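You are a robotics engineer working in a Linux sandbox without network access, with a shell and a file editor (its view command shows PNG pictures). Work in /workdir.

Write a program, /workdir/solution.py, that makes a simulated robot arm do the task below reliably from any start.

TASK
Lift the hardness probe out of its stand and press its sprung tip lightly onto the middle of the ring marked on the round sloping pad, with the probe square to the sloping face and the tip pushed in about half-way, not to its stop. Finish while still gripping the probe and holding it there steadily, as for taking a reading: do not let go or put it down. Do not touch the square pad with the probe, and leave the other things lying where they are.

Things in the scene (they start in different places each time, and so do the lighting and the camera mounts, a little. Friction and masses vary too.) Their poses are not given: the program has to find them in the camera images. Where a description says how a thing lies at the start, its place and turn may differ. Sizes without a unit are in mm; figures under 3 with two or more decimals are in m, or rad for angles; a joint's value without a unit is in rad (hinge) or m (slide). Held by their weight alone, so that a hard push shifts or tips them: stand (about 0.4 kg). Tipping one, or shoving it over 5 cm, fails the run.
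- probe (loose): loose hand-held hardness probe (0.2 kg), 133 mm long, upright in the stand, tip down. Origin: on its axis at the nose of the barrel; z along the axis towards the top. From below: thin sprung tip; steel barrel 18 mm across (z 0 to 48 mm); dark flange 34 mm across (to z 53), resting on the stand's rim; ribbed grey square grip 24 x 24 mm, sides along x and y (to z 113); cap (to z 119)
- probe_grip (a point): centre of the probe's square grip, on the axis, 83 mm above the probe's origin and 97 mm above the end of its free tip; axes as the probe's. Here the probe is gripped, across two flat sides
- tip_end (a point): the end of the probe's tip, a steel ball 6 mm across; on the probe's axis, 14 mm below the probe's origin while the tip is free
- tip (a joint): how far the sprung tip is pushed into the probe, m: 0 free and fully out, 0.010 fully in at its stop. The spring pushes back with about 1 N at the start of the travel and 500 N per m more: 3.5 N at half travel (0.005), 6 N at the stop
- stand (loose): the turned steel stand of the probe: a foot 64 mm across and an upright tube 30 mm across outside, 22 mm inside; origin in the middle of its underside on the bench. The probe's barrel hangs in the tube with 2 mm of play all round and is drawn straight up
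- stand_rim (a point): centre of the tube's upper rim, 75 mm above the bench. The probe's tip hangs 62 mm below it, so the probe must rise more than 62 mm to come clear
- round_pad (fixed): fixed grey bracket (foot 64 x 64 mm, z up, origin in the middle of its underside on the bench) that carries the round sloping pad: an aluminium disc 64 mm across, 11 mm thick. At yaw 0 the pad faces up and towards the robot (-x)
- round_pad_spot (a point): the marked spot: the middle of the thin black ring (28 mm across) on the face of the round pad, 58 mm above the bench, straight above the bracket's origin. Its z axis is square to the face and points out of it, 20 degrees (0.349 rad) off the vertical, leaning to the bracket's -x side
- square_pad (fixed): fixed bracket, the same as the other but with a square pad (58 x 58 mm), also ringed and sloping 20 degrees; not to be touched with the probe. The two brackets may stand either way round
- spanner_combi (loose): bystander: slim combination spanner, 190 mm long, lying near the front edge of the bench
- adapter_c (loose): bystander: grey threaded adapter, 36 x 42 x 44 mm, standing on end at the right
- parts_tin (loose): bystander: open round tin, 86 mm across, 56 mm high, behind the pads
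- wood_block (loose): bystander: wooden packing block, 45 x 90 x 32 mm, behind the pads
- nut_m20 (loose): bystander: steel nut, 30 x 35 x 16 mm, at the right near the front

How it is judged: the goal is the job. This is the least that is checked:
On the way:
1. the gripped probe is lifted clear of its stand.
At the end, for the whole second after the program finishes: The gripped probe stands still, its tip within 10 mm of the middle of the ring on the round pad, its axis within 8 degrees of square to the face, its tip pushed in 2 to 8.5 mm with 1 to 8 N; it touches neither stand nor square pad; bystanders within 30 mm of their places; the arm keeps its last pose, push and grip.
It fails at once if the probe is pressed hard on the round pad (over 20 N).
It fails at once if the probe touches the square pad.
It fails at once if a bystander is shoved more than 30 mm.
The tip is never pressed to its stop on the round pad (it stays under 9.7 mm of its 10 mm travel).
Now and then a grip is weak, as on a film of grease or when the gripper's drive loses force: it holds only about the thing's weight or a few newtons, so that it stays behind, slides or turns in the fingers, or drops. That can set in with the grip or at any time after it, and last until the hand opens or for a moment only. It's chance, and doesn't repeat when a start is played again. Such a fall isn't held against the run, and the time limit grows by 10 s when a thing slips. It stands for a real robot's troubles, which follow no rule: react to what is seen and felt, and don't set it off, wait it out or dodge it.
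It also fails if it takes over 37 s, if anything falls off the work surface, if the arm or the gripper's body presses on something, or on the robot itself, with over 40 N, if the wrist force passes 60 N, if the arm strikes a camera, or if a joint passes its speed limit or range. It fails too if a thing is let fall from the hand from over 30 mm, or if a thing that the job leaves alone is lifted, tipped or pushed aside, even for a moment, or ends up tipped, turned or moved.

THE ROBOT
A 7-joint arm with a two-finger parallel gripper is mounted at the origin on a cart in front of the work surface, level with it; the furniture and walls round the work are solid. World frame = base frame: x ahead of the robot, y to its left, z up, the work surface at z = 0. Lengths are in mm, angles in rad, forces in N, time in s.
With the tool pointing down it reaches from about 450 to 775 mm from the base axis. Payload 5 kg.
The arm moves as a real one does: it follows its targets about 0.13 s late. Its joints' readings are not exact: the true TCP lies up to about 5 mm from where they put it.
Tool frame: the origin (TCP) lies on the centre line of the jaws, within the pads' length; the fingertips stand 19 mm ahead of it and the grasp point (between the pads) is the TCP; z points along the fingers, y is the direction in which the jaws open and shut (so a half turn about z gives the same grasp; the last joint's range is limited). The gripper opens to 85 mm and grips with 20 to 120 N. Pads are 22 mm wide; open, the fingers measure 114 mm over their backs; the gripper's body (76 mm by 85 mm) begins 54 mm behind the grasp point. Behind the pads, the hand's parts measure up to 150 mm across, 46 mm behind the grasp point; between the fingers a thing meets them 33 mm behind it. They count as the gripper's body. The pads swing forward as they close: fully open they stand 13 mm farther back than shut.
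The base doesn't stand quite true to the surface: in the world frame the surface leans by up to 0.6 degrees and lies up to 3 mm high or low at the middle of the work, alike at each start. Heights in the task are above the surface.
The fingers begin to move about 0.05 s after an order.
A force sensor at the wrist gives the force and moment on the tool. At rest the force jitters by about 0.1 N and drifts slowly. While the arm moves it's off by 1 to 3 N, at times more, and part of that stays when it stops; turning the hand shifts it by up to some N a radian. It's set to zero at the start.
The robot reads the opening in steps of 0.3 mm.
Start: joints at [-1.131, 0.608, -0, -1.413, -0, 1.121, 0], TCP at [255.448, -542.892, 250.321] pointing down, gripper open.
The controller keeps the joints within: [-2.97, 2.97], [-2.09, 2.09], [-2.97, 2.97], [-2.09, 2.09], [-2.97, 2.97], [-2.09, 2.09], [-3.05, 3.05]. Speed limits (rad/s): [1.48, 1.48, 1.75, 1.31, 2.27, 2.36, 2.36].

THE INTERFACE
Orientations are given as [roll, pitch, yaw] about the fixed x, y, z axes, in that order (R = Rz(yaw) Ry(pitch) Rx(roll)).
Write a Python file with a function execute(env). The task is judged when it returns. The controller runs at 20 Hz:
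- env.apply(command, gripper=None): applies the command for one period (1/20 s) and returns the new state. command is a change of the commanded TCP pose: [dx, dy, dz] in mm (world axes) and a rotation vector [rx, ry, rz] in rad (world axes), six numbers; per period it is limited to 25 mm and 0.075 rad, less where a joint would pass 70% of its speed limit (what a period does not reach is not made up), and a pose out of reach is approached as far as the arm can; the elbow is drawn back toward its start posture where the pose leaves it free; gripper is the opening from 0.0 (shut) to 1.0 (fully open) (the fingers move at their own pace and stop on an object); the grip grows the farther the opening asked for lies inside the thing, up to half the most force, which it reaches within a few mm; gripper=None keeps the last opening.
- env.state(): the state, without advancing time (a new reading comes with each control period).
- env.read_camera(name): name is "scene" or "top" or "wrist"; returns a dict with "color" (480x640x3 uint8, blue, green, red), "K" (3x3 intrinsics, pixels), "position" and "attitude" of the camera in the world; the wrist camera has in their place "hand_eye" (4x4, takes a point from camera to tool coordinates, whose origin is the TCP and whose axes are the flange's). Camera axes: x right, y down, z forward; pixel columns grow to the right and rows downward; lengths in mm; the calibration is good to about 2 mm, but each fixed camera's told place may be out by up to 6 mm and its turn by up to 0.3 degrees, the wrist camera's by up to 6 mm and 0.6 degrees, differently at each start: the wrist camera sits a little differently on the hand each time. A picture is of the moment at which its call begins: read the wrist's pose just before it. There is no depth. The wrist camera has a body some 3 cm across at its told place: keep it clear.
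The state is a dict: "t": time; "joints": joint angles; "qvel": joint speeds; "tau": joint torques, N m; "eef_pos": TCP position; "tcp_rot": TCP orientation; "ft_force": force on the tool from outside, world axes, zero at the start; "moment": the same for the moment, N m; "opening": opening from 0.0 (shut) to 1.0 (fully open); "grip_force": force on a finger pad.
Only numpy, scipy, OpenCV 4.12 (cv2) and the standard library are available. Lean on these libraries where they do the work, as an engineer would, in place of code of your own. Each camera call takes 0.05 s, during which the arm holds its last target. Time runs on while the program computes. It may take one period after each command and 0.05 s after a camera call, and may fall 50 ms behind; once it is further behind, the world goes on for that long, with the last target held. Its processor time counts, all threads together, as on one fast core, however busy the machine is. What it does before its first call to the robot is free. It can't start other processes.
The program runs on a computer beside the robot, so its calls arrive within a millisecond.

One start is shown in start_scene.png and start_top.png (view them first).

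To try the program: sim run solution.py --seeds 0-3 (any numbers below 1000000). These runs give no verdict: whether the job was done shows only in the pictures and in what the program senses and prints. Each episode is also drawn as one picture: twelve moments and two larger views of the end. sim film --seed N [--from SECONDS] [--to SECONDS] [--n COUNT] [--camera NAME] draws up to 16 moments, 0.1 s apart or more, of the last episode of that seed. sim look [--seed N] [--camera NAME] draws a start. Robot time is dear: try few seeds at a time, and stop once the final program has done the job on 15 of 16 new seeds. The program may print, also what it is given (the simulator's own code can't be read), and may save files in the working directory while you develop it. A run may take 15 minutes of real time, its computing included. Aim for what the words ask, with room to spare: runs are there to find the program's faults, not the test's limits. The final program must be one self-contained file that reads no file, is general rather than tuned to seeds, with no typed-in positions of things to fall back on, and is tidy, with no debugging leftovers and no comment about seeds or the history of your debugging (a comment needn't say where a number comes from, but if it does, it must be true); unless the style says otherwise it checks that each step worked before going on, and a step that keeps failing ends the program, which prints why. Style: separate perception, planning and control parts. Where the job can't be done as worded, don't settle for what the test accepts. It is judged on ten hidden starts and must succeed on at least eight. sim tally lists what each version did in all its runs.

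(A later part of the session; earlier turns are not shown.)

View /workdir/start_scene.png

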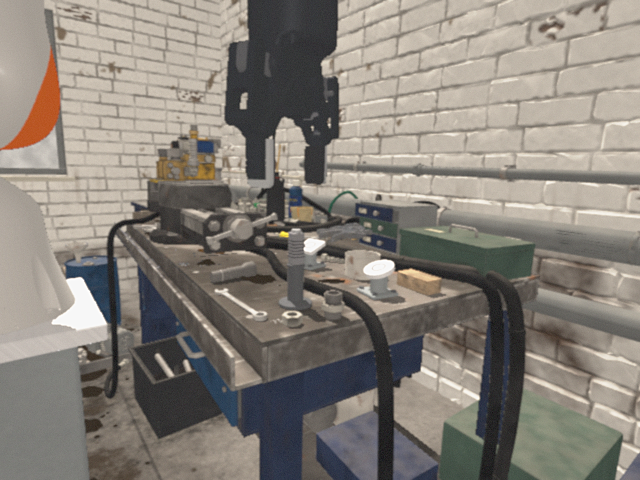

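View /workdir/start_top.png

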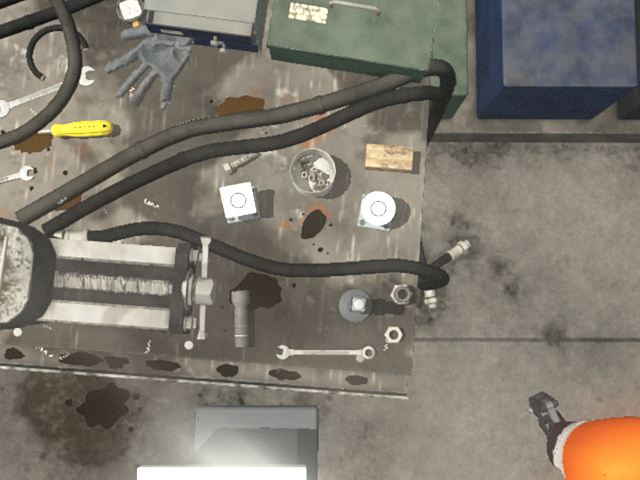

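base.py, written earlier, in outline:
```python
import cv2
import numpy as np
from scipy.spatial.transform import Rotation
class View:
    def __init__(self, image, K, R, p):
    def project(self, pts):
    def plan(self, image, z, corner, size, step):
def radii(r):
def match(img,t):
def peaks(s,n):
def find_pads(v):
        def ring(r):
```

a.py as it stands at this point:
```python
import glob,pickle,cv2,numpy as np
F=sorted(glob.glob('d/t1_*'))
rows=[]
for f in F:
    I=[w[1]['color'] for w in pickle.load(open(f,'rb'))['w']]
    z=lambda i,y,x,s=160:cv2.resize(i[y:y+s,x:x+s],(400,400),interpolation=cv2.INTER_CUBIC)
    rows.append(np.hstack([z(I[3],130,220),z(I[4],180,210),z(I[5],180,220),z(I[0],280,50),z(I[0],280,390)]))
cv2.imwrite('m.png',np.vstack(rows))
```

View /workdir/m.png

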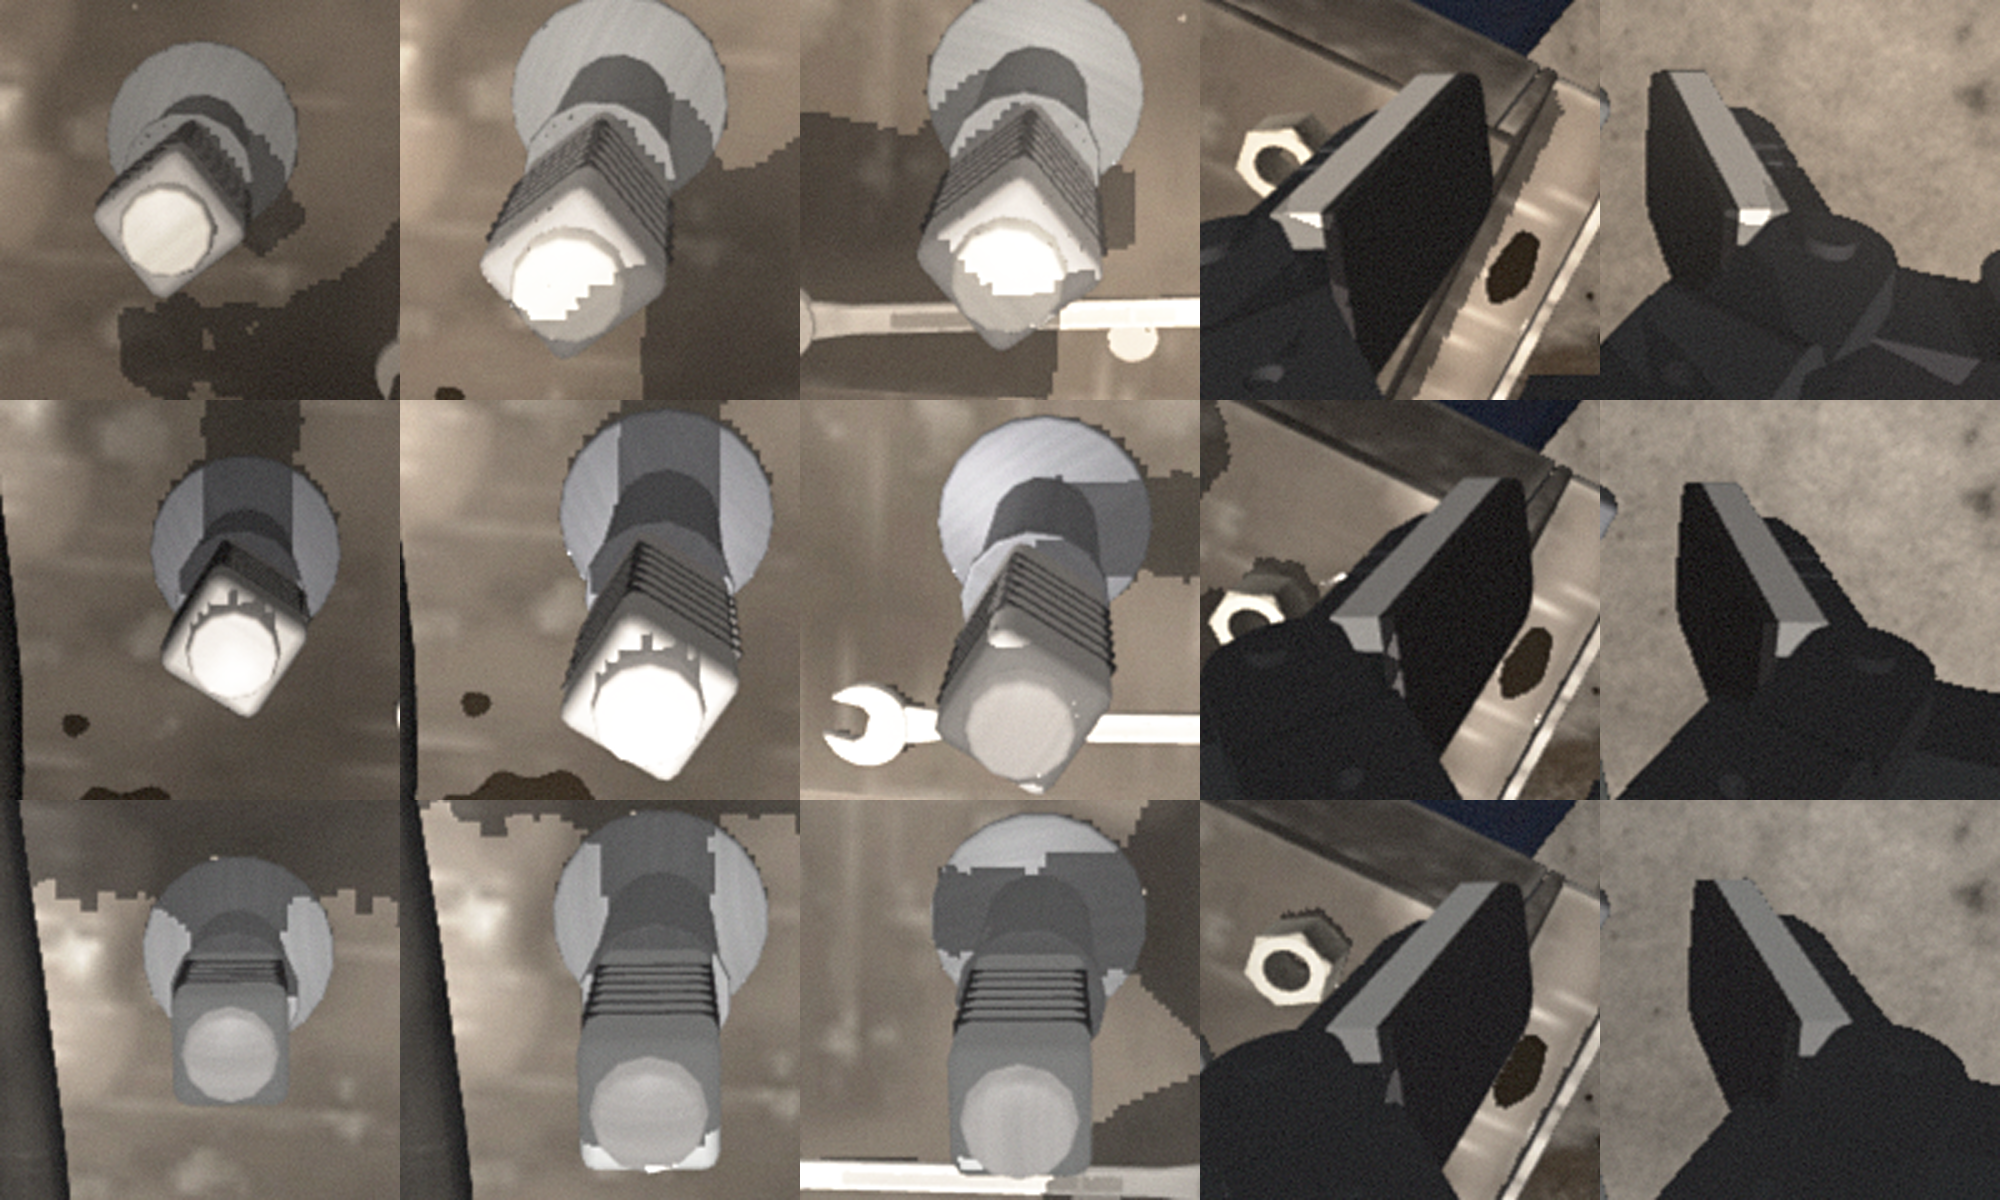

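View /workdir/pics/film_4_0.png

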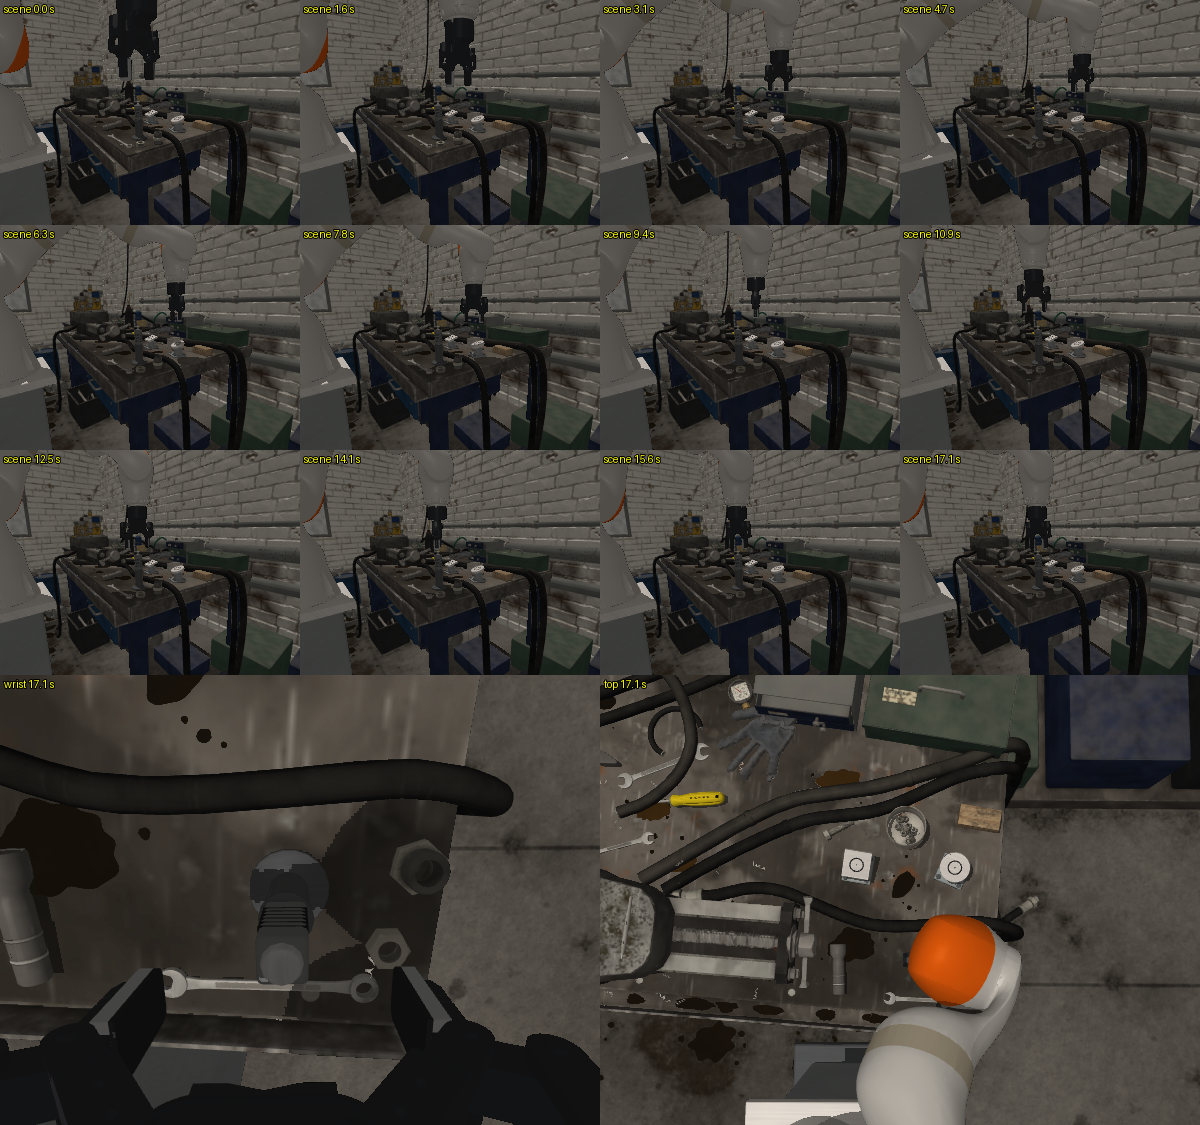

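```bash
cd /workdir; cat > fit.py <<'E'
from base import *
from scipy.optimize import least_squares
from scipy.ndimage import gaussian_filter1d
import pickle,glob
np.set_printoptions(precision=2,suppress=True,linewidth=200)
def pose(p=(0,0,0),rv=(0,0,0)):
    T=np.eye(4);T[:3,:3]=Rotation.from_rotvec(rv).as_matrix();T[:3,3]=p;return T
def tcp(s):
    T=np.eye(4);T[:3,:3]=Rotation.from_euler('xyz',s['tcp_rot']).as_matrix();T[:3,3]=s['eef_pos'];return T
def proj(K,T,P):
    q=(P@T[:3,:3].T+T[:3,3])@K.T;return q[:,:2]/q[:,2:]
def circle(r,z,n):
    a=np.linspace(0,2*np.pi,n,endpoint=False)
    return np.c_[r*np.cos(a),r*np.sin(a),z+0*a],np.c_[-np.sin(a),np.cos(a),0*a]
def search(g,K,T,P,D,kind,reach):
    uv=proj(K,T,P);t=proj(K,T,P+.1*D)-uv;t/=np.linalg.norm(t,axis=1)[:,None];n=np.c_[t[:,1],-t[:,0]]
    s=np.arange(-reach-3,reach+3.01,.5)
    pr=cv2.remap(g,(uv[:,None]+s[None,:,None]*n[:,None]).astype(np.float32),None,cv2.INTER_LINEAR)
    r=gaussian_filter1d(pr,2.2,order=2) if kind=='line' else np.abs(gaussian_filter1d(pr,1.5,order=1))
    i=np.argmax(r[:,6:-6],1)+6;k=np.arange(len(i));a,b,c=r[k,i-1],r[k,i],r[k,i+1]
    o=s[i]+.25*np.clip((a-c)/np.minimum(a-2*b+c,-1e-6),-1,1)
    return uv+o[:,None]*n,n
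def padpose(x):
    return pose(x[:3],(0,0,x[3]))@pose(rv=(0,-.349,0))
if __name__=='__main__':
  for f in sorted(glob.glob('d/t1_*')):
    D=pickle.load(open(f,'rb'));W=D['w'];K=W[0][1]['K'];H=W[0][1]['hand_eye']
    x=np.r_[D['pad'],58,0,np.zeros(6),14,32]
    V=[(tcp(s),np.log(cv2.cvtColor(c['color'],6).astype(np.float32)+20)) for s,c in W[1:3]]
    def T(x,v):return np.linalg.inv(v[0]@H@pose(x[4:7],x[7:10]))@padpose(x)
    for reach in (25,12,6,3,2):
        M=[[search(v[1],K,T(x,v),*circle(x[10],0,60),'line',reach)]+([search(v[1],K,T(x,v),*circle(x[11],0,60),'edge',reach)] if reach<7 else []) for v in V]
        def res(x):
            return np.concatenate([((proj(K,T(x,v),circle(r,0,60)[0])-m[0])*m[1]).sum(1) for v,ms in zip(V,M) for m,r in zip(ms,x[10:])]+[x[4:7]/3*.5,x[7:10]/.005*.5,[(x[10]-14)*(reach>7)*10,(x[11]-32)*10]])
        r=least_squares(res,x,loss='soft_l1',f_scale=.4,x_scale='jac');x=r.x
    print(f,D['pad'],x[:4],x[4:7],np.degrees(x[7:10]),x[10:],np.median(abs(r.fun)))
    He=H@pose(x[4:7],x[7:10])
    # finger side plane x=11
    img=W[2][1]['color'];ys,zs=np.meshgrid(np.arange(-60,60,.1),np.arange(15,-45,-.1))
    uv=proj(K,np.linalg.inv(He),np.c_[11+0*ys.ravel(),ys.ravel(),zs.ravel()]).reshape(*ys.shape,2).astype(np.float32)
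    o=cv2.remap(img,uv,None,cv2.INTER_CUBIC)
    for y in range(-60,60,5):cv2.line(o,((y+60)*10,0),((y+60)*10,30 if y%10 else 600),(0,255,0))
    for z in range(10,-45,-10):cv2.line(o,(0,(15-z)*10),(1200,(15-z)*10),(0,255,0))
    cv2.imwrite(f[:-4].replace('t1_','o_')+'.png',np.hstack([o[:,:300],o[:,-300:]]))
    D['He']=He;pickle.dump(D,open(f,'wb'))
  cv2.imwrite('m.png',np.hstack([cv2.imread(f) for f in sorted(glob.glob('d/o_*'))]))
E
python3 fit.py
```

View /workdir/m.png

```text
d/t1_432_226.pkl [ 621. -165.] [ 627.88 -170.19   59.79    0.03] [ 2.31 -4.19 -0.58] [-0.17  0.09 -0.  ] [14.11 32.  ] 0.2148511221336221
d/t1_436_193.pkl [ 661.5 -276. ] [ 660.25 -275.09   59.21   -0.31] [-2.2  -5.44 -0.62] [-0.08 -0.17 -0.03] [14.04 32.  ] 0.17495117644084907
d/t1_453_243.pkl [ 646.5 -279. ] [ 646.79 -276.72   62.57   -0.37] [-3.2  -6.61 -0.63] [-0.61  0.1   0.04] [14.03 32.  ] 0.20905990380841732
```

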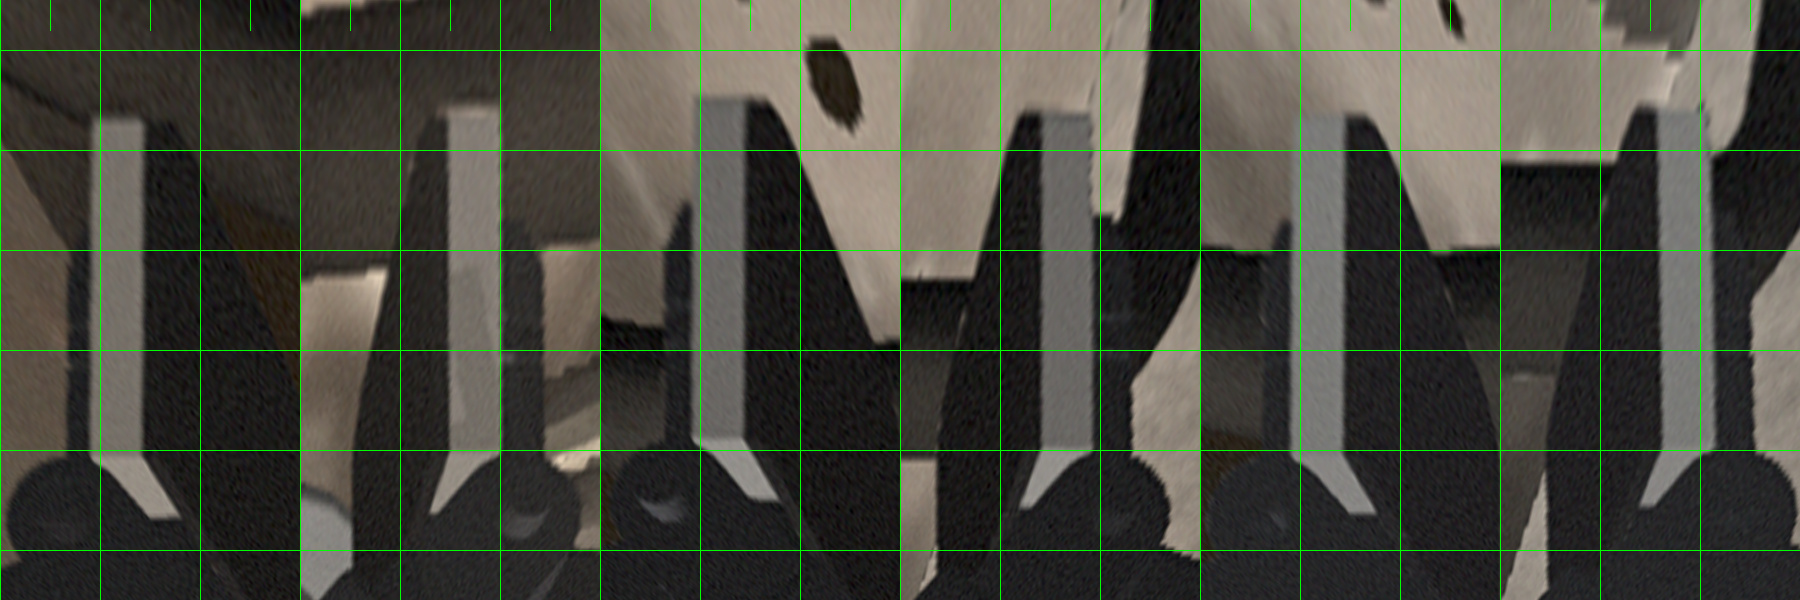

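```bash
cd /workdir; cat > a.py <<'E'
from fit import *
D=pickle.load(open('d/t1_453_243.pkl','rb'));W=D['w'];K=W[0][1]['K'];He=D['He']
V=[(tcp(s),np.log(cv2.cvtColor(c['color'],6).astype(np.float32)+20)) for s,c in W[3:6]]
x=np.r_[D['pr'],27+119+3,10]
def T(x,v):return np.linalg.inv(v[0]@He)@pose(x[:3])
for reach in (10,6,3,2):
    M=[search(v[1],K,T(x,v),*circle(x[3],0,60),'edge',reach) for v in V]
    r=least_squares(lambda x:np.concatenate([((proj(K,T(x,v),circle(x[3],0,60)[0])-m[0])*m[1]).sum(1) for v,m in zip(V,M)]),x,loss='soft_l1',f_scale=.4);x=r.x;print(x,np.median(abs(r.fun)))
O=[]
for i in (4,5):
  for yaw in (0,):
    a=(-np.pi/2 if i==4 else 0)+yaw
    Tp=np.linalg.inv(tcp(W[i][0])@He)@pose(x[:3]-[0,0,119],(0,0,a))
    ys,zs=np.meshgrid(np.arange(-25,25,.1),np.arange(30,130,.1))
    uv=proj(K,Tp,np.c_[12+0*ys.ravel(),ys.ravel(),zs.ravel()]).reshape(*ys.shape,2).astype(np.float32)
    o=cv2.remap(W[i][1]['color'],uv,None,cv2.INTER_CUBIC)
    for y in (-12,0,12):cv2.line(o,((y+25)*10,0),((y+25)*10,1000),(0,255,0))
    for z in range(30,130,10):cv2.line(o,(0,(z-30)*10),(100,(z-30)*10),(0,255,0));cv2.putText(o,str(z),(0,(z-30)*10),0,.6,(0,255,0))
    O.append(o)
    from scipy.signal import find_peaks
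    p=o[:,170:230].mean((1,2));print(find_peaks(-p,prominence=10)[0]/10+30)
    xs,ys=np.meshgrid(np.arange(-25,25,.1),np.arange(-50,50,.1))
    uv=proj(K,Tp,np.c_[-ys.ravel(),xs.ravel(),113+0*xs.ravel()]).reshape(*ys.shape,2).astype(np.float32)
    o=cv2.remap(W[i][1]['color'],uv,None,cv2.INTER_CUBIC);cv2.rectangle(o,(130,380),(370,620),(0,255,0));O.append(o)
cv2.imwrite('m.png',np.hstack(O))
E
python3 a.py
```

View /workdir/m.png

```text
[ 451.77 -243.67  144.85   10.  ] 1.2351438249200082
[ 451.91 -243.48  143.82   10.05] 0.7941465380871466
[ 451.95 -243.34  143.3     9.99] 0.5438298131048773
[ 451.96 -243.35  143.28    9.99] 0.5110360069651401
[ 72.3  78.1  83.9  89.6  95.6 101.5]
[ 71.8  77.2  83.6  89.7  95.6 101.4]
```

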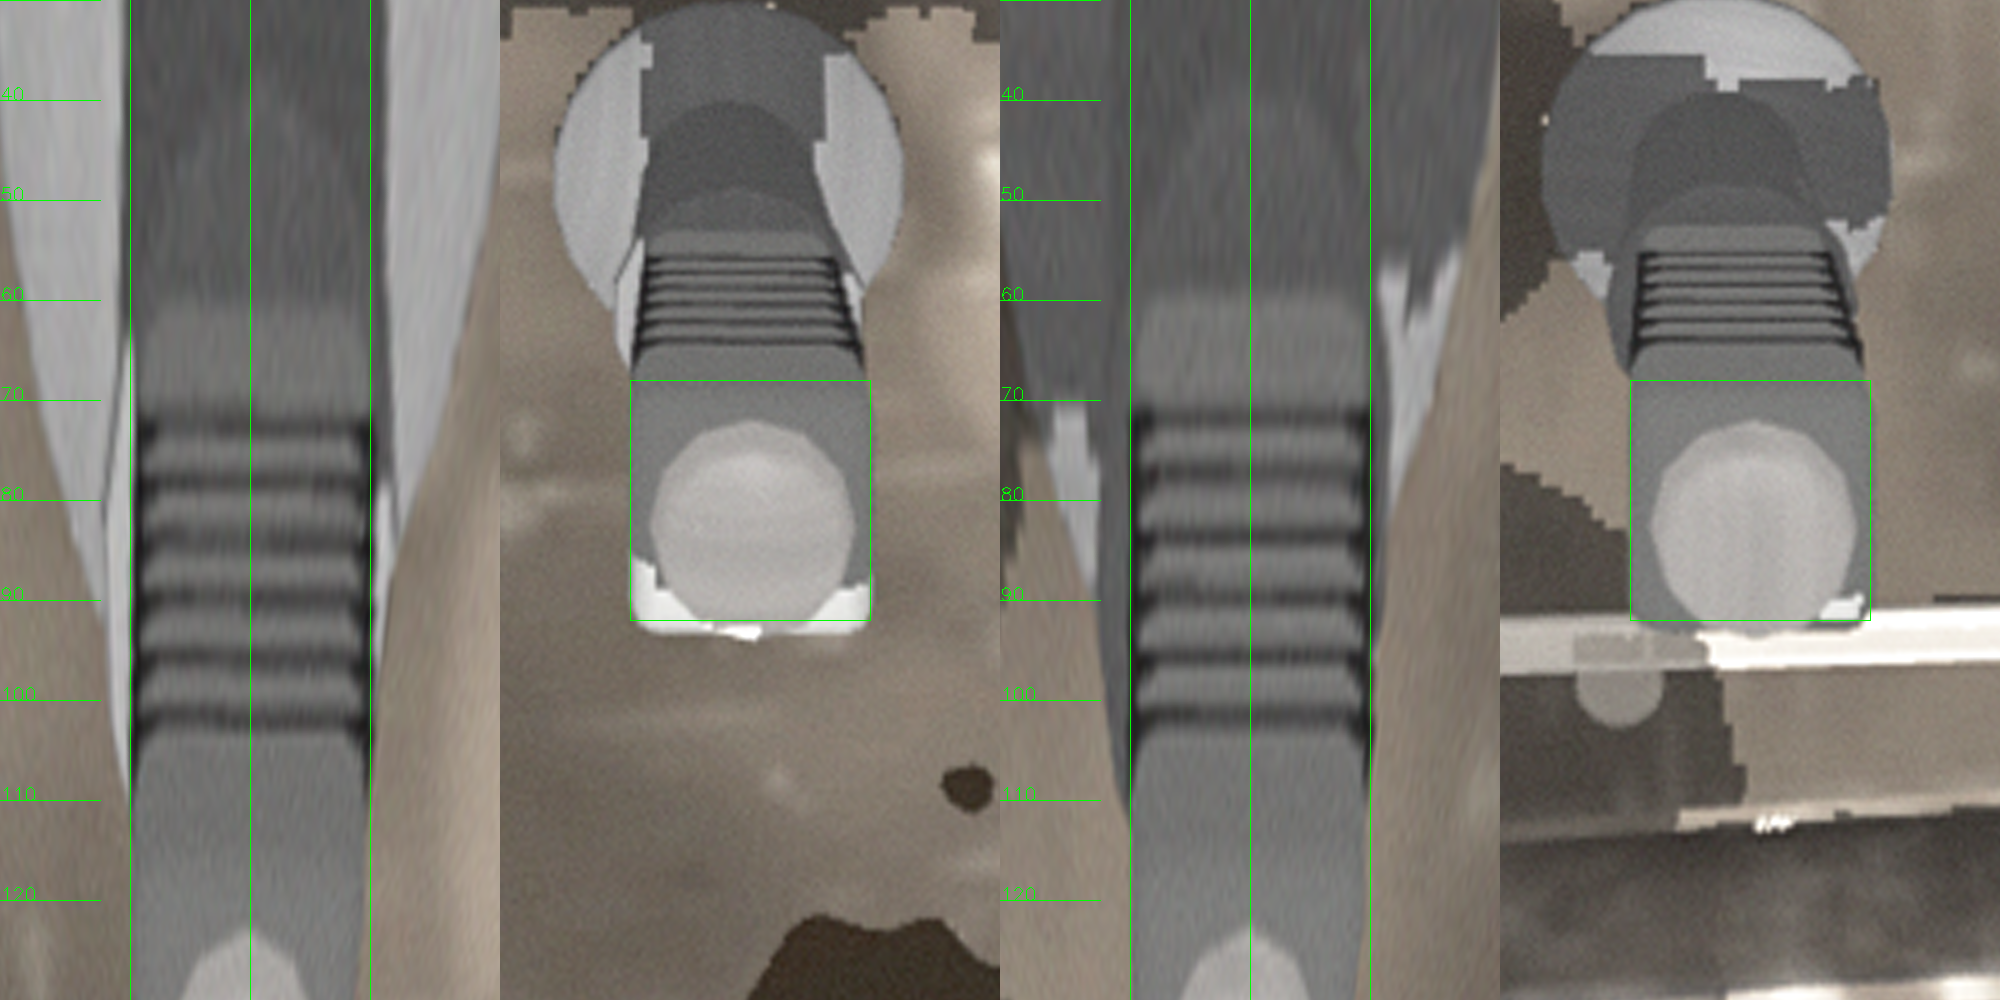

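```bash
cd /workdir; cat > perc.py <<'E'
"""Take the hardness probe from its stand and hold it, half pressed, on the round pad.

Lengths are in mm, angles in rad, forces in N.  Poses are 4x4 matrices.
"""
from collections import namedtuple

import cv2
import numpy as np
from scipy.ndimage import gaussian_filter1d
from scipy.optimize import least_squares
from scipy.spatial.transform import Rotation

cv2.setNumThreads(1)

# Pad: frame on the marked spot, z out of the face.
SPOT_HEIGHT = 58.0
PAD_SLOPE = 0.349
RING_RADIUS = 14.0
DISC_RADIUS = 32.0

# Probe: frame on the axis at the nose of the barrel, z towards the cap.
TIP_Z = -14.0
FLANGE_Z, FLANGE_RADIUS = 53.0, 17.0
GRIP_TOP_Z, GRIP_HALF = 113.0, 12.0
GROOVE_Z = np.arange(68.0, 99.0, 6.0)
CAP_Z, CAP_RADIUS = 119.0, 10.0
STOWED_HEIGHT = 27.0        # of the probe's origin while it hangs in the stand

# Grey side strips of the open fingers, in the tool frame.
STRIP_X, STRIP_Y, STRIP_Z = 11.0, (45.3, 50.3), (-30.0, 4.3)


class Failure(Exception):
    """A step did not work; the message says why."""


def pose(position=(0, 0, 0), rotvec=(0, 0, 0)):
    T = np.eye(4)
    T[:3, :3] = Rotation.from_rotvec(rotvec).as_matrix()
    T[:3, 3] = position
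    return T


def pose_from_rpy(position, rpy):
    return pose(position, Rotation.from_euler("xyz", rpy).as_rotvec())


def turn_between(A, B):
    """Rotation vector, in world axes, that turns pose A into pose B."""
    return Rotation.from_matrix(B[:3, :3] @ A[:3, :3].T).as_rotvec()


def transform(T, points):
    return points @ T[:3, :3].T + T[:3, 3]


def yaw_of(T):
    return np.arctan2(T[1, 0], T[0, 0])


inv = np.linalg.inv


# --------------------------------------------------------------------------
# Perception
# --------------------------------------------------------------------------

# Samples along an outline: points, directions, and what is seen there.
Outline = namedtuple("Outline", "points tangents kind")
EDGE, DARK_LINE, BRIGHT_LEFT = range(3)


def segment(a, b, count, kind):
    a, b = np.array(a, float), np.array(b, float)
    tangent = (b - a) / np.linalg.norm(b - a)
    return Outline(np.linspace(a, b, count), np.tile(tangent, (count, 1)), np.full(count, kind))


def arc(radius, z, count, kind, middle=0.0, span=2 * np.pi):
    a = middle + span * ((np.arange(count) + 0.5) / count - 0.5)
    return Outline(np.c_[radius * np.cos(a), radius * np.sin(a), np.full(count, z)],
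                   np.c_[-np.sin(a), np.cos(a), np.zeros(count)], np.full(count, kind))


def join(outlines):
    return Outline(*(np.concatenate(part) for part in zip(*outlines)))


def pad_outline():
    return join([arc(RING_RADIUS, 0, 60, DARK_LINE), arc(DISC_RADIUS, 0, 60, EDGE)])


def finger_outline():
    (inner, outer), (root, tip) = STRIP_Y, STRIP_Z
    parts = []
    for left, right in ((inner, outer), (-outer, -inner)):
        parts += [segment((STRIP_X, left, root + 3), (STRIP_X, left, tip - 3), 10, BRIGHT_LEFT),
                  segment((STRIP_X, right, tip - 3), (STRIP_X, right, root + 3), 10, BRIGHT_LEFT),
                  segment((STRIP_X, left + 1, tip), (STRIP_X, right - 1, tip), 4, EDGE)]
    return join(parts)


def probe_outline(eye, held=False):
    """What a camera at `eye` (probe frame) sees of the probe; fingers hide part of a held one."""
    bearing = np.arctan2(eye[1], eye[0])
    parts = [arc(CAP_RADIUS, GRIP_TOP_Z, 14, EDGE, bearing, 2.6),
             arc(CAP_RADIUS, CAP_Z - 1, 14, EDGE, bearing + np.pi, 2.6),
             arc(FLANGE_RADIUS, FLANGE_Z, 10, EDGE, bearing, 1.4)]
    for angle in np.arange(4) * np.pi / 2:
        out = np.array([np.cos(angle), np.sin(angle), 0])
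        along = np.array([-out[1], out[0], 0]) * (GRIP_HALF - 4)

        def across(z, count, kind):
            middle = out * GRIP_HALF + (0, 0, z)
            return segment(middle - along, middle + along, count, kind)

        facing = (eye @ out - GRIP_HALF) / np.linalg.norm(eye - (0, 0, GROOVE_Z.mean()))
        if facing > 0.12:
            parts += [across(z, 6, DARK_LINE) for z in GROOVE_Z]
            parts.append(across(FLANGE_Z + 3, 0, EDGE))
        elif facing < 0.03:
            parts.append(across(GRIP_TOP_Z - 1, 10, EDGE))
    return join(parts)


class Picture:
    """An image with its intrinsics and the pose of its mount (the camera's own, or the tool's)."""

    def __init__(self, frame, mount):
        self.color, self.K, self.mount = frame["color"], frame["K"], mount
        self.grey = cv2.cvtColor(self.color, cv2.COLOR_BGR2GRAY).astype(np.float32)
        self.log = np.log(self.grey + 20)

    def pixels(self, T, points):
        """Pixels of points whose frame has pose T (or a stack of poses) in the camera frame."""
        P = self.K @ T[..., :3, :]
        q = points @ np.swapaxes(P[..., :3], -1, -2) + P[..., None, :, 3]
        return q[..., :2] / q[..., 2:]

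    def normals(self, T, outline):
        uv = self.pixels(T, outline.points)
        t = self.pixels(T, outline.points + 0.1 * outline.tangents) - uv
        return uv, t[..., ::-1] * (1, -1) / np.linalg.norm(t, axis=-1, keepdims=True)

    def sample(self, uv):
        return cv2.remap(self.log, uv.astype(np.float32), None, cv2.INTER_LINEAR,
                         borderMode=cv2.BORDER_REPLICATE)

    def support(self, poses, outline):
        """For each pose in the camera frame, how well the image bears the outline out (0 to 1)."""
        uv, n = self.normals(poses, outline)
        left, mid, right = (self.sample(uv + k * n) for k in (1.6, 0, -1.6))
        contrast = np.where(outline.kind == DARK_LINE, np.minimum(left, right) - mid, abs(left - right))
        return np.clip(contrast / 0.2, 0, 1).mean(axis=1)

    def snap(self, T, outline, reach):
        """Search `reach` pixels across the outline: best pixels, their normals and weights."""
        uv, n = self.normals(T, outline)
        offsets = np.arange(-reach - 3, reach + 3.1, 0.5)
        profile = self.sample(uv[:, None] + offsets[:, None] * n[:, None])
        slope = gaussian_filter1d(profile, 1.5, order=1)
        dip = 3 * gaussian_filter1d(profile - profile.mean(axis=1, keepdims=True), 2.0, order=2)
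        response = np.choose(outline.kind[:, None], [abs(slope), dip, slope])
        rows, best = np.arange(len(uv)), np.argmax(response[:, 6:-6], axis=1) + 6
        a, b, c = (response[rows, best + k] for k in (-1, 0, 1))
        shift = offsets[best] + 0.25 * np.clip((a - c) / np.minimum(a - 2 * b + c, -1e-6), -1, 1)
        return uv + shift[:, None] * n, n, np.clip(b / 0.02, 0, 1)


def fit_outlines(sightings, x, prior, spread, reaches):
    """Adjust parameters x so that outlines lie on the image.

    sightings: (picture, outline, function from x to the outline's pose in the camera frame).
    Returns x and, per sighting, the share of the outline that was found where it should be.
    """
    for reach in reaches:
        found = [picture.snap(place(x), outline, reach) for picture, outline, place in sightings]

        def misses(x):
            return [((picture.pixels(place(x), outline.points) - uv) * n).sum(axis=1)
                    for (picture, outline, place), (uv, n, _) in zip(sightings, found)]

        def residuals(x):
            return np.concatenate([miss * weight for miss, (_, _, weight) in zip(misses(x), found)]
                                  + [0.5 * (x - prior) / spread])

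        x = least_squares(residuals, x, loss="soft_l1", f_scale=0.5, x_scale=spread,
                          ftol=1e-3, max_nfev=12).x
    return x, [np.mean((abs(miss) < 1.2) & (weight > 0.4))
               for miss, (_, _, weight) in zip(misses(x), found)]


class Overview:
    """Rough places of things, from the top camera's image redrawn as a plan of the bench."""

    CORNER, SIZE, STEP = np.array([330.0, -480.0]), (340, 480), 1.5

    def __init__(self, picture):
        self.picture = picture

    def plan(self, image, height):
        grid = np.array([[self.STEP, 0, self.CORNER[0]], [0, self.STEP, self.CORNER[1]],
                         [0, 0, height], [0, 0, 1]])
        homography = self.picture.K @ inv(self.picture.mount)[:3] @ grid
        return cv2.warpPerspective(image, homography, self.SIZE, borderMode=cv2.BORDER_REPLICATE,
                                   flags=cv2.INTER_LINEAR | cv2.WARP_INVERSE_MAP)

    def likeness(self, image, height, radius, profile):
        """Correlation of the plan at `height` with a round pattern, profile(distance from middle)."""
        n = int(radius / self.STEP)
        axis = np.arange(-n, n + 1) * self.STEP
        pattern = profile(np.hypot(*np.meshgrid(axis, axis))).astype(np.float32)
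        padded = cv2.copyMakeBorder(self.plan(image, height), n, n, n, n, cv2.BORDER_REPLICATE)
        return cv2.matchTemplate(padded, pattern, cv2.TM_CCOEFF_NORMED)

    def take_peak(self, scores):
        _, score, _, cell = cv2.minMaxLoc(scores)
        cv2.circle(scores, cell, int(35 / self.STEP), -1, cv2.FILLED)
        return self.CORNER + self.STEP * np.array(cell), score

    def squareness(self, xy):
        """Fourfold ripple (mm) in how far the pad's even face reaches from its middle."""
        rays = arc(1, 0, 72, EDGE).points
        points = np.arange(20.0, 46.0)[:, None, None] * rays + (*xy, SPOT_HEIGHT)
        shade = self.picture.sample(self.picture.pixels(inv(self.picture.mount), points))
        extent = np.cumprod(abs(shade - np.median(shade[1])) < 0.07, axis=0).sum(axis=0)
        return 2 * abs(np.fft.rfft(extent)[4]) / len(extent)

    def round_pad(self):
        scores = self.likeness(self.picture.grey, SPOT_HEIGHT, 19,
                               lambda r: -np.exp(-((r - RING_RADIUS + 0.4) / 1.6) ** 2))
        rings = [self.take_peak(scores) for _ in range(2)]
        if rings[1][1] < 0.5:
            raise Failure("the top camera does not show two ringed pads")
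        return np.r_[min((xy for xy, _ in rings), key=self.squareness), SPOT_HEIGHT]

    def stowed_probe(self):
        """A bright cap over the stand's foot, which is bluer than the bench."""
        blue, _, red = cv2.split(self.picture.color.astype(np.float32))
        cap = self.likeness(self.picture.grey, STOWED_HEIGHT + CAP_Z, 22,
                            lambda r: np.clip((13 - r) / 4, 0, 1))
        foot = self.likeness((blue - red) / (blue + red + 20), 5, 40,
                             lambda r: np.clip((33 - r) / 2, 0, 1))
        xy, score = self.take_peak(cap + cv2.dilate(foot, np.ones((3, 3))))
        if score < 1.2:
            raise Failure("the top camera does not show the probe in its stand")
        return np.r_[xy, STOWED_HEIGHT]


def pad_pose(x):
    return pose(x[:3], (0, 0, x[3])) @ pose(rotvec=(0, -PAD_SLOPE, 0))


def shifted(T, *ranges):
    """Stack of poses: T moved over a grid of offsets along its own axes."""
    offsets = np.stack(np.meshgrid(*ranges), axis=-1).reshape(-1, 3)
    poses = np.tile(T, (len(offsets), 1, 1))
    poses[:, :3, 3] = transform(T, offsets)
    return poses


class WristVision:
    """Fine poses from the wrist camera, whose true mounting it works out as it goes."""

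    def __init__(self, hand_eye):
        self.hand_eye = hand_eye

    def from_world(self, picture):
        return inv(picture.mount @ self.hand_eye)

    def calibrate_on_pad(self, pictures, rough):
        """Fit the pad's pose and the camera's mounting to views of the pad and the open fingers."""
        told = self.hand_eye

        def from_tool(x):
            return inv(told @ pose(x[4:7], x[7:]))

        def pad_in(picture):
            return lambda x: from_tool(x) @ inv(picture.mount) @ pad_pose(x)

        x = prior = np.r_[rough, np.zeros(7)]
        spread = np.r_[8, 8, 4, 0.6, 4, 4, 4, 0.006, 0.006, 0.006]
        ring = arc(RING_RADIUS, 0, 40, DARK_LINE)
        x, _ = fit_outlines([(p, ring, pad_in(p)) for p in pictures], x, prior, spread, (30, 14, 6))
        sightings = [(p, pad_outline(), pad_in(p)) for p in pictures]
        x, _ = fit_outlines(sightings, x, prior, spread, (5, 3))
        sightings += [(p, finger_outline(), from_tool) for p in pictures]
        x, shares = fit_outlines(sightings, x, prior, spread, (7, 3, 2))
        print("CAL", x, shares)
        if min(shares[:len(pictures)]) < 0.6:
            raise Failure("the wrist camera does not show a round pad where it should be")
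        self.hand_eye = inv(from_tool(x))
        return pad_pose(x)

    def stowed_probe(self, pictures, rough):
        """Pose of the upright probe near `rough`; its yaw is known up to quarter turns."""
        picture = pictures[-1]
        camera = self.from_world(picture)
        steps = np.arange(-7.0, 7.1, 0.7)
        best_score, best = -1, None
        for yaw in np.arange(0, np.pi / 2, np.pi / 36):
            T = camera @ pose(rough, (0, 0, yaw))
            poses = shifted(T, steps, steps, [0])
            scores = picture.support(poses, probe_outline(inv(T)[:3, 3]))
            if scores.max() > best_score:
                best_score = scores.max()
                best = np.r_[(inv(camera) @ poses[scores.argmax()])[:3, 3], yaw]

        def upright(x):
            return pose(x[:3], (0, 0, x[3]))

        def sighting(picture):
            camera = self.from_world(picture)
            eye = inv(camera @ upright(best))[:3, 3]
            return picture, probe_outline(eye), lambda x: camera @ upright(x)

        x, shares = fit_outlines([sighting(p) for p in pictures], best, best,
                                 np.array([4, 4, 2, 0.2]), (3, 2, 2))
        print("PROBE", rough, best, best_score, x, shares)
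        return upright(x) if shares[-1] > 0.5 else None
E
cat > a.py <<'E'
from perc import *
import pickle,glob,time
np.set_printoptions(precision=3,suppress=True,linewidth=200)
def draw(p,T,o,s=3):
    uv=p.pixels(T,o.points);c=np.clip(uv.mean(0).astype(int)-80,0,[480,320])
    im=cv2.resize(p.color[c[1]:c[1]+160,c[0]:c[0]+160],None,fx=s,fy=s,interpolation=cv2.INTER_CUBIC)
    for q in uv:cv2.circle(im,tuple(((q-c+.5)*s).astype(int)),1,(0,0,255),-1)
    return im
if __name__=='__main__':
  rows=[]
  for f in sorted(glob.glob('d/t1_*')):
    D=pickle.load(open(f,'rb'));t=time.process_time()
    o=Overview(Picture(D['top'],pose_from_rpy(D['top']['position'],D['top']['attitude'])));pad=o.round_pad();pr=o.stowed_probe()
    t1=time.process_time()
    P=[Picture(c,pose_from_rpy(s['eef_pos'],s['tcp_rot'])) for s,c in D['w']]
    w=WristVision(D['w'][0][1]['hand_eye']);Tp=w.calibrate_on_pad(P[1:3],pad);t2=time.process_time()
    r=[draw(P[1],w.from_world(P[1])@Tp,pad_outline())]
    for i in (3,4,5):
        T=w.stowed_probe([P[i]],pr+Tp[:3,3]-pad)
        if T is None: T=pose(pr)
        C=w.from_world(P[i])@T;r.append(draw(P[i],C,probe_outline(inv(C)[:3,3])))
    print(t1-t,t2-t1,(time.process_time()-t2)/3);rows.append(np.hstack(r))
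  cv2.imwrite('m.png',np.vstack(rows))
E
OMP_NUM_THREADS=1 python3 a.py
```

View /workdir/m.png

```text
CAL [ 628.147 -170.844   57.271    0.033    6.898   -2.576    1.857    0.007   -0.016    0.008] [np.float64(0.9416666666666667), np.float64(1.0), np.float64(0.375), np.float64(0.4375)]
PROBE [ 439.147 -232.344   26.271] [ 439.147 -232.344   26.271    0.262] 0.785234 [ 440.083 -231.347   19.879    0.157] [np.float64(0.4827586206896552)]
PROBE [ 439.147 -232.344   26.271] [ 438.161 -232.258   26.271    0.698] 0.5734486 [ 438.392 -229.49    20.157    0.704] [np.float64(0.5106382978723404)]
PROBE [ 439.147 -232.344   26.271] [ 439.014 -230.135   26.271    1.309] 0.5068984 [ 438.996 -229.849   26.966    1.403] [np.float64(0.47115384615384615)]
0.013860715000000023 0.05951594399999999 0.06169618699999999
CAL [ 660.063 -274.73    60.062   -0.282   -3.951   -6.24    -1.353   -0.006    0.004   -0.009] [np.float64(0.975), np.float64(0.95), np.float64(0.375), np.float64(0.3333333333333333)]
PROBE [ 435.063 -192.23    29.062] [ 436.777 -195.361   29.062    0.698] 0.79865944 [ 435.709 -193.835   23.515    1.001] [np.float64(0.6896551724137931)]
PROBE [ 435.063 -192.23    29.062] [ 435.832 -195.099   29.062    1.047] 0.62907565 [ 435.792 -193.969   24.819    1.005] [np.float64(0.8297872340425532)]
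PROBE [ 435.063 -192.23    29.062] [ 438.444 -193.374   29.062    1.047] 0.5749057 [ 438.451 -193.875   30.404    0.981] [np.float64(0.5638297872340425)]
0.011891534999999953 0.057886832 0.06122127033333332
CAL [ 646.983 -276.782   57.694   -0.356   -2.182   -9.294    4.421   -0.016   -0.003    0.003] [np.float64(0.975), np.float64(0.95), np.float64(0.22916666666666666), np.float64(0.20833333333333334)]
PROBE [ 453.483 -240.782   26.694] [ 452.083 -246.382   26.694    0.   ] 0.3873916 [ 452.024 -246.462   27.225    0.023] [np.float64(0.5384615384615384)]
PROBE [ 453.483 -240.782   26.694] [ 451.383 -244.982   26.694    0.   ] 0.625661 [ 451.972 -242.929   20.967    0.009] [np.float64(0.8173076923076923)]
PROBE [ 453.483 -240.782   26.694] [ 453.483 -243.582   26.694    0.   ] 0.6479091 [ 451.879 -243.468   21.508   -0.001] [np.float64(0.8269230769230769)]
0.010193593999999973 0.05164312999999998 0.06273461400000002
```

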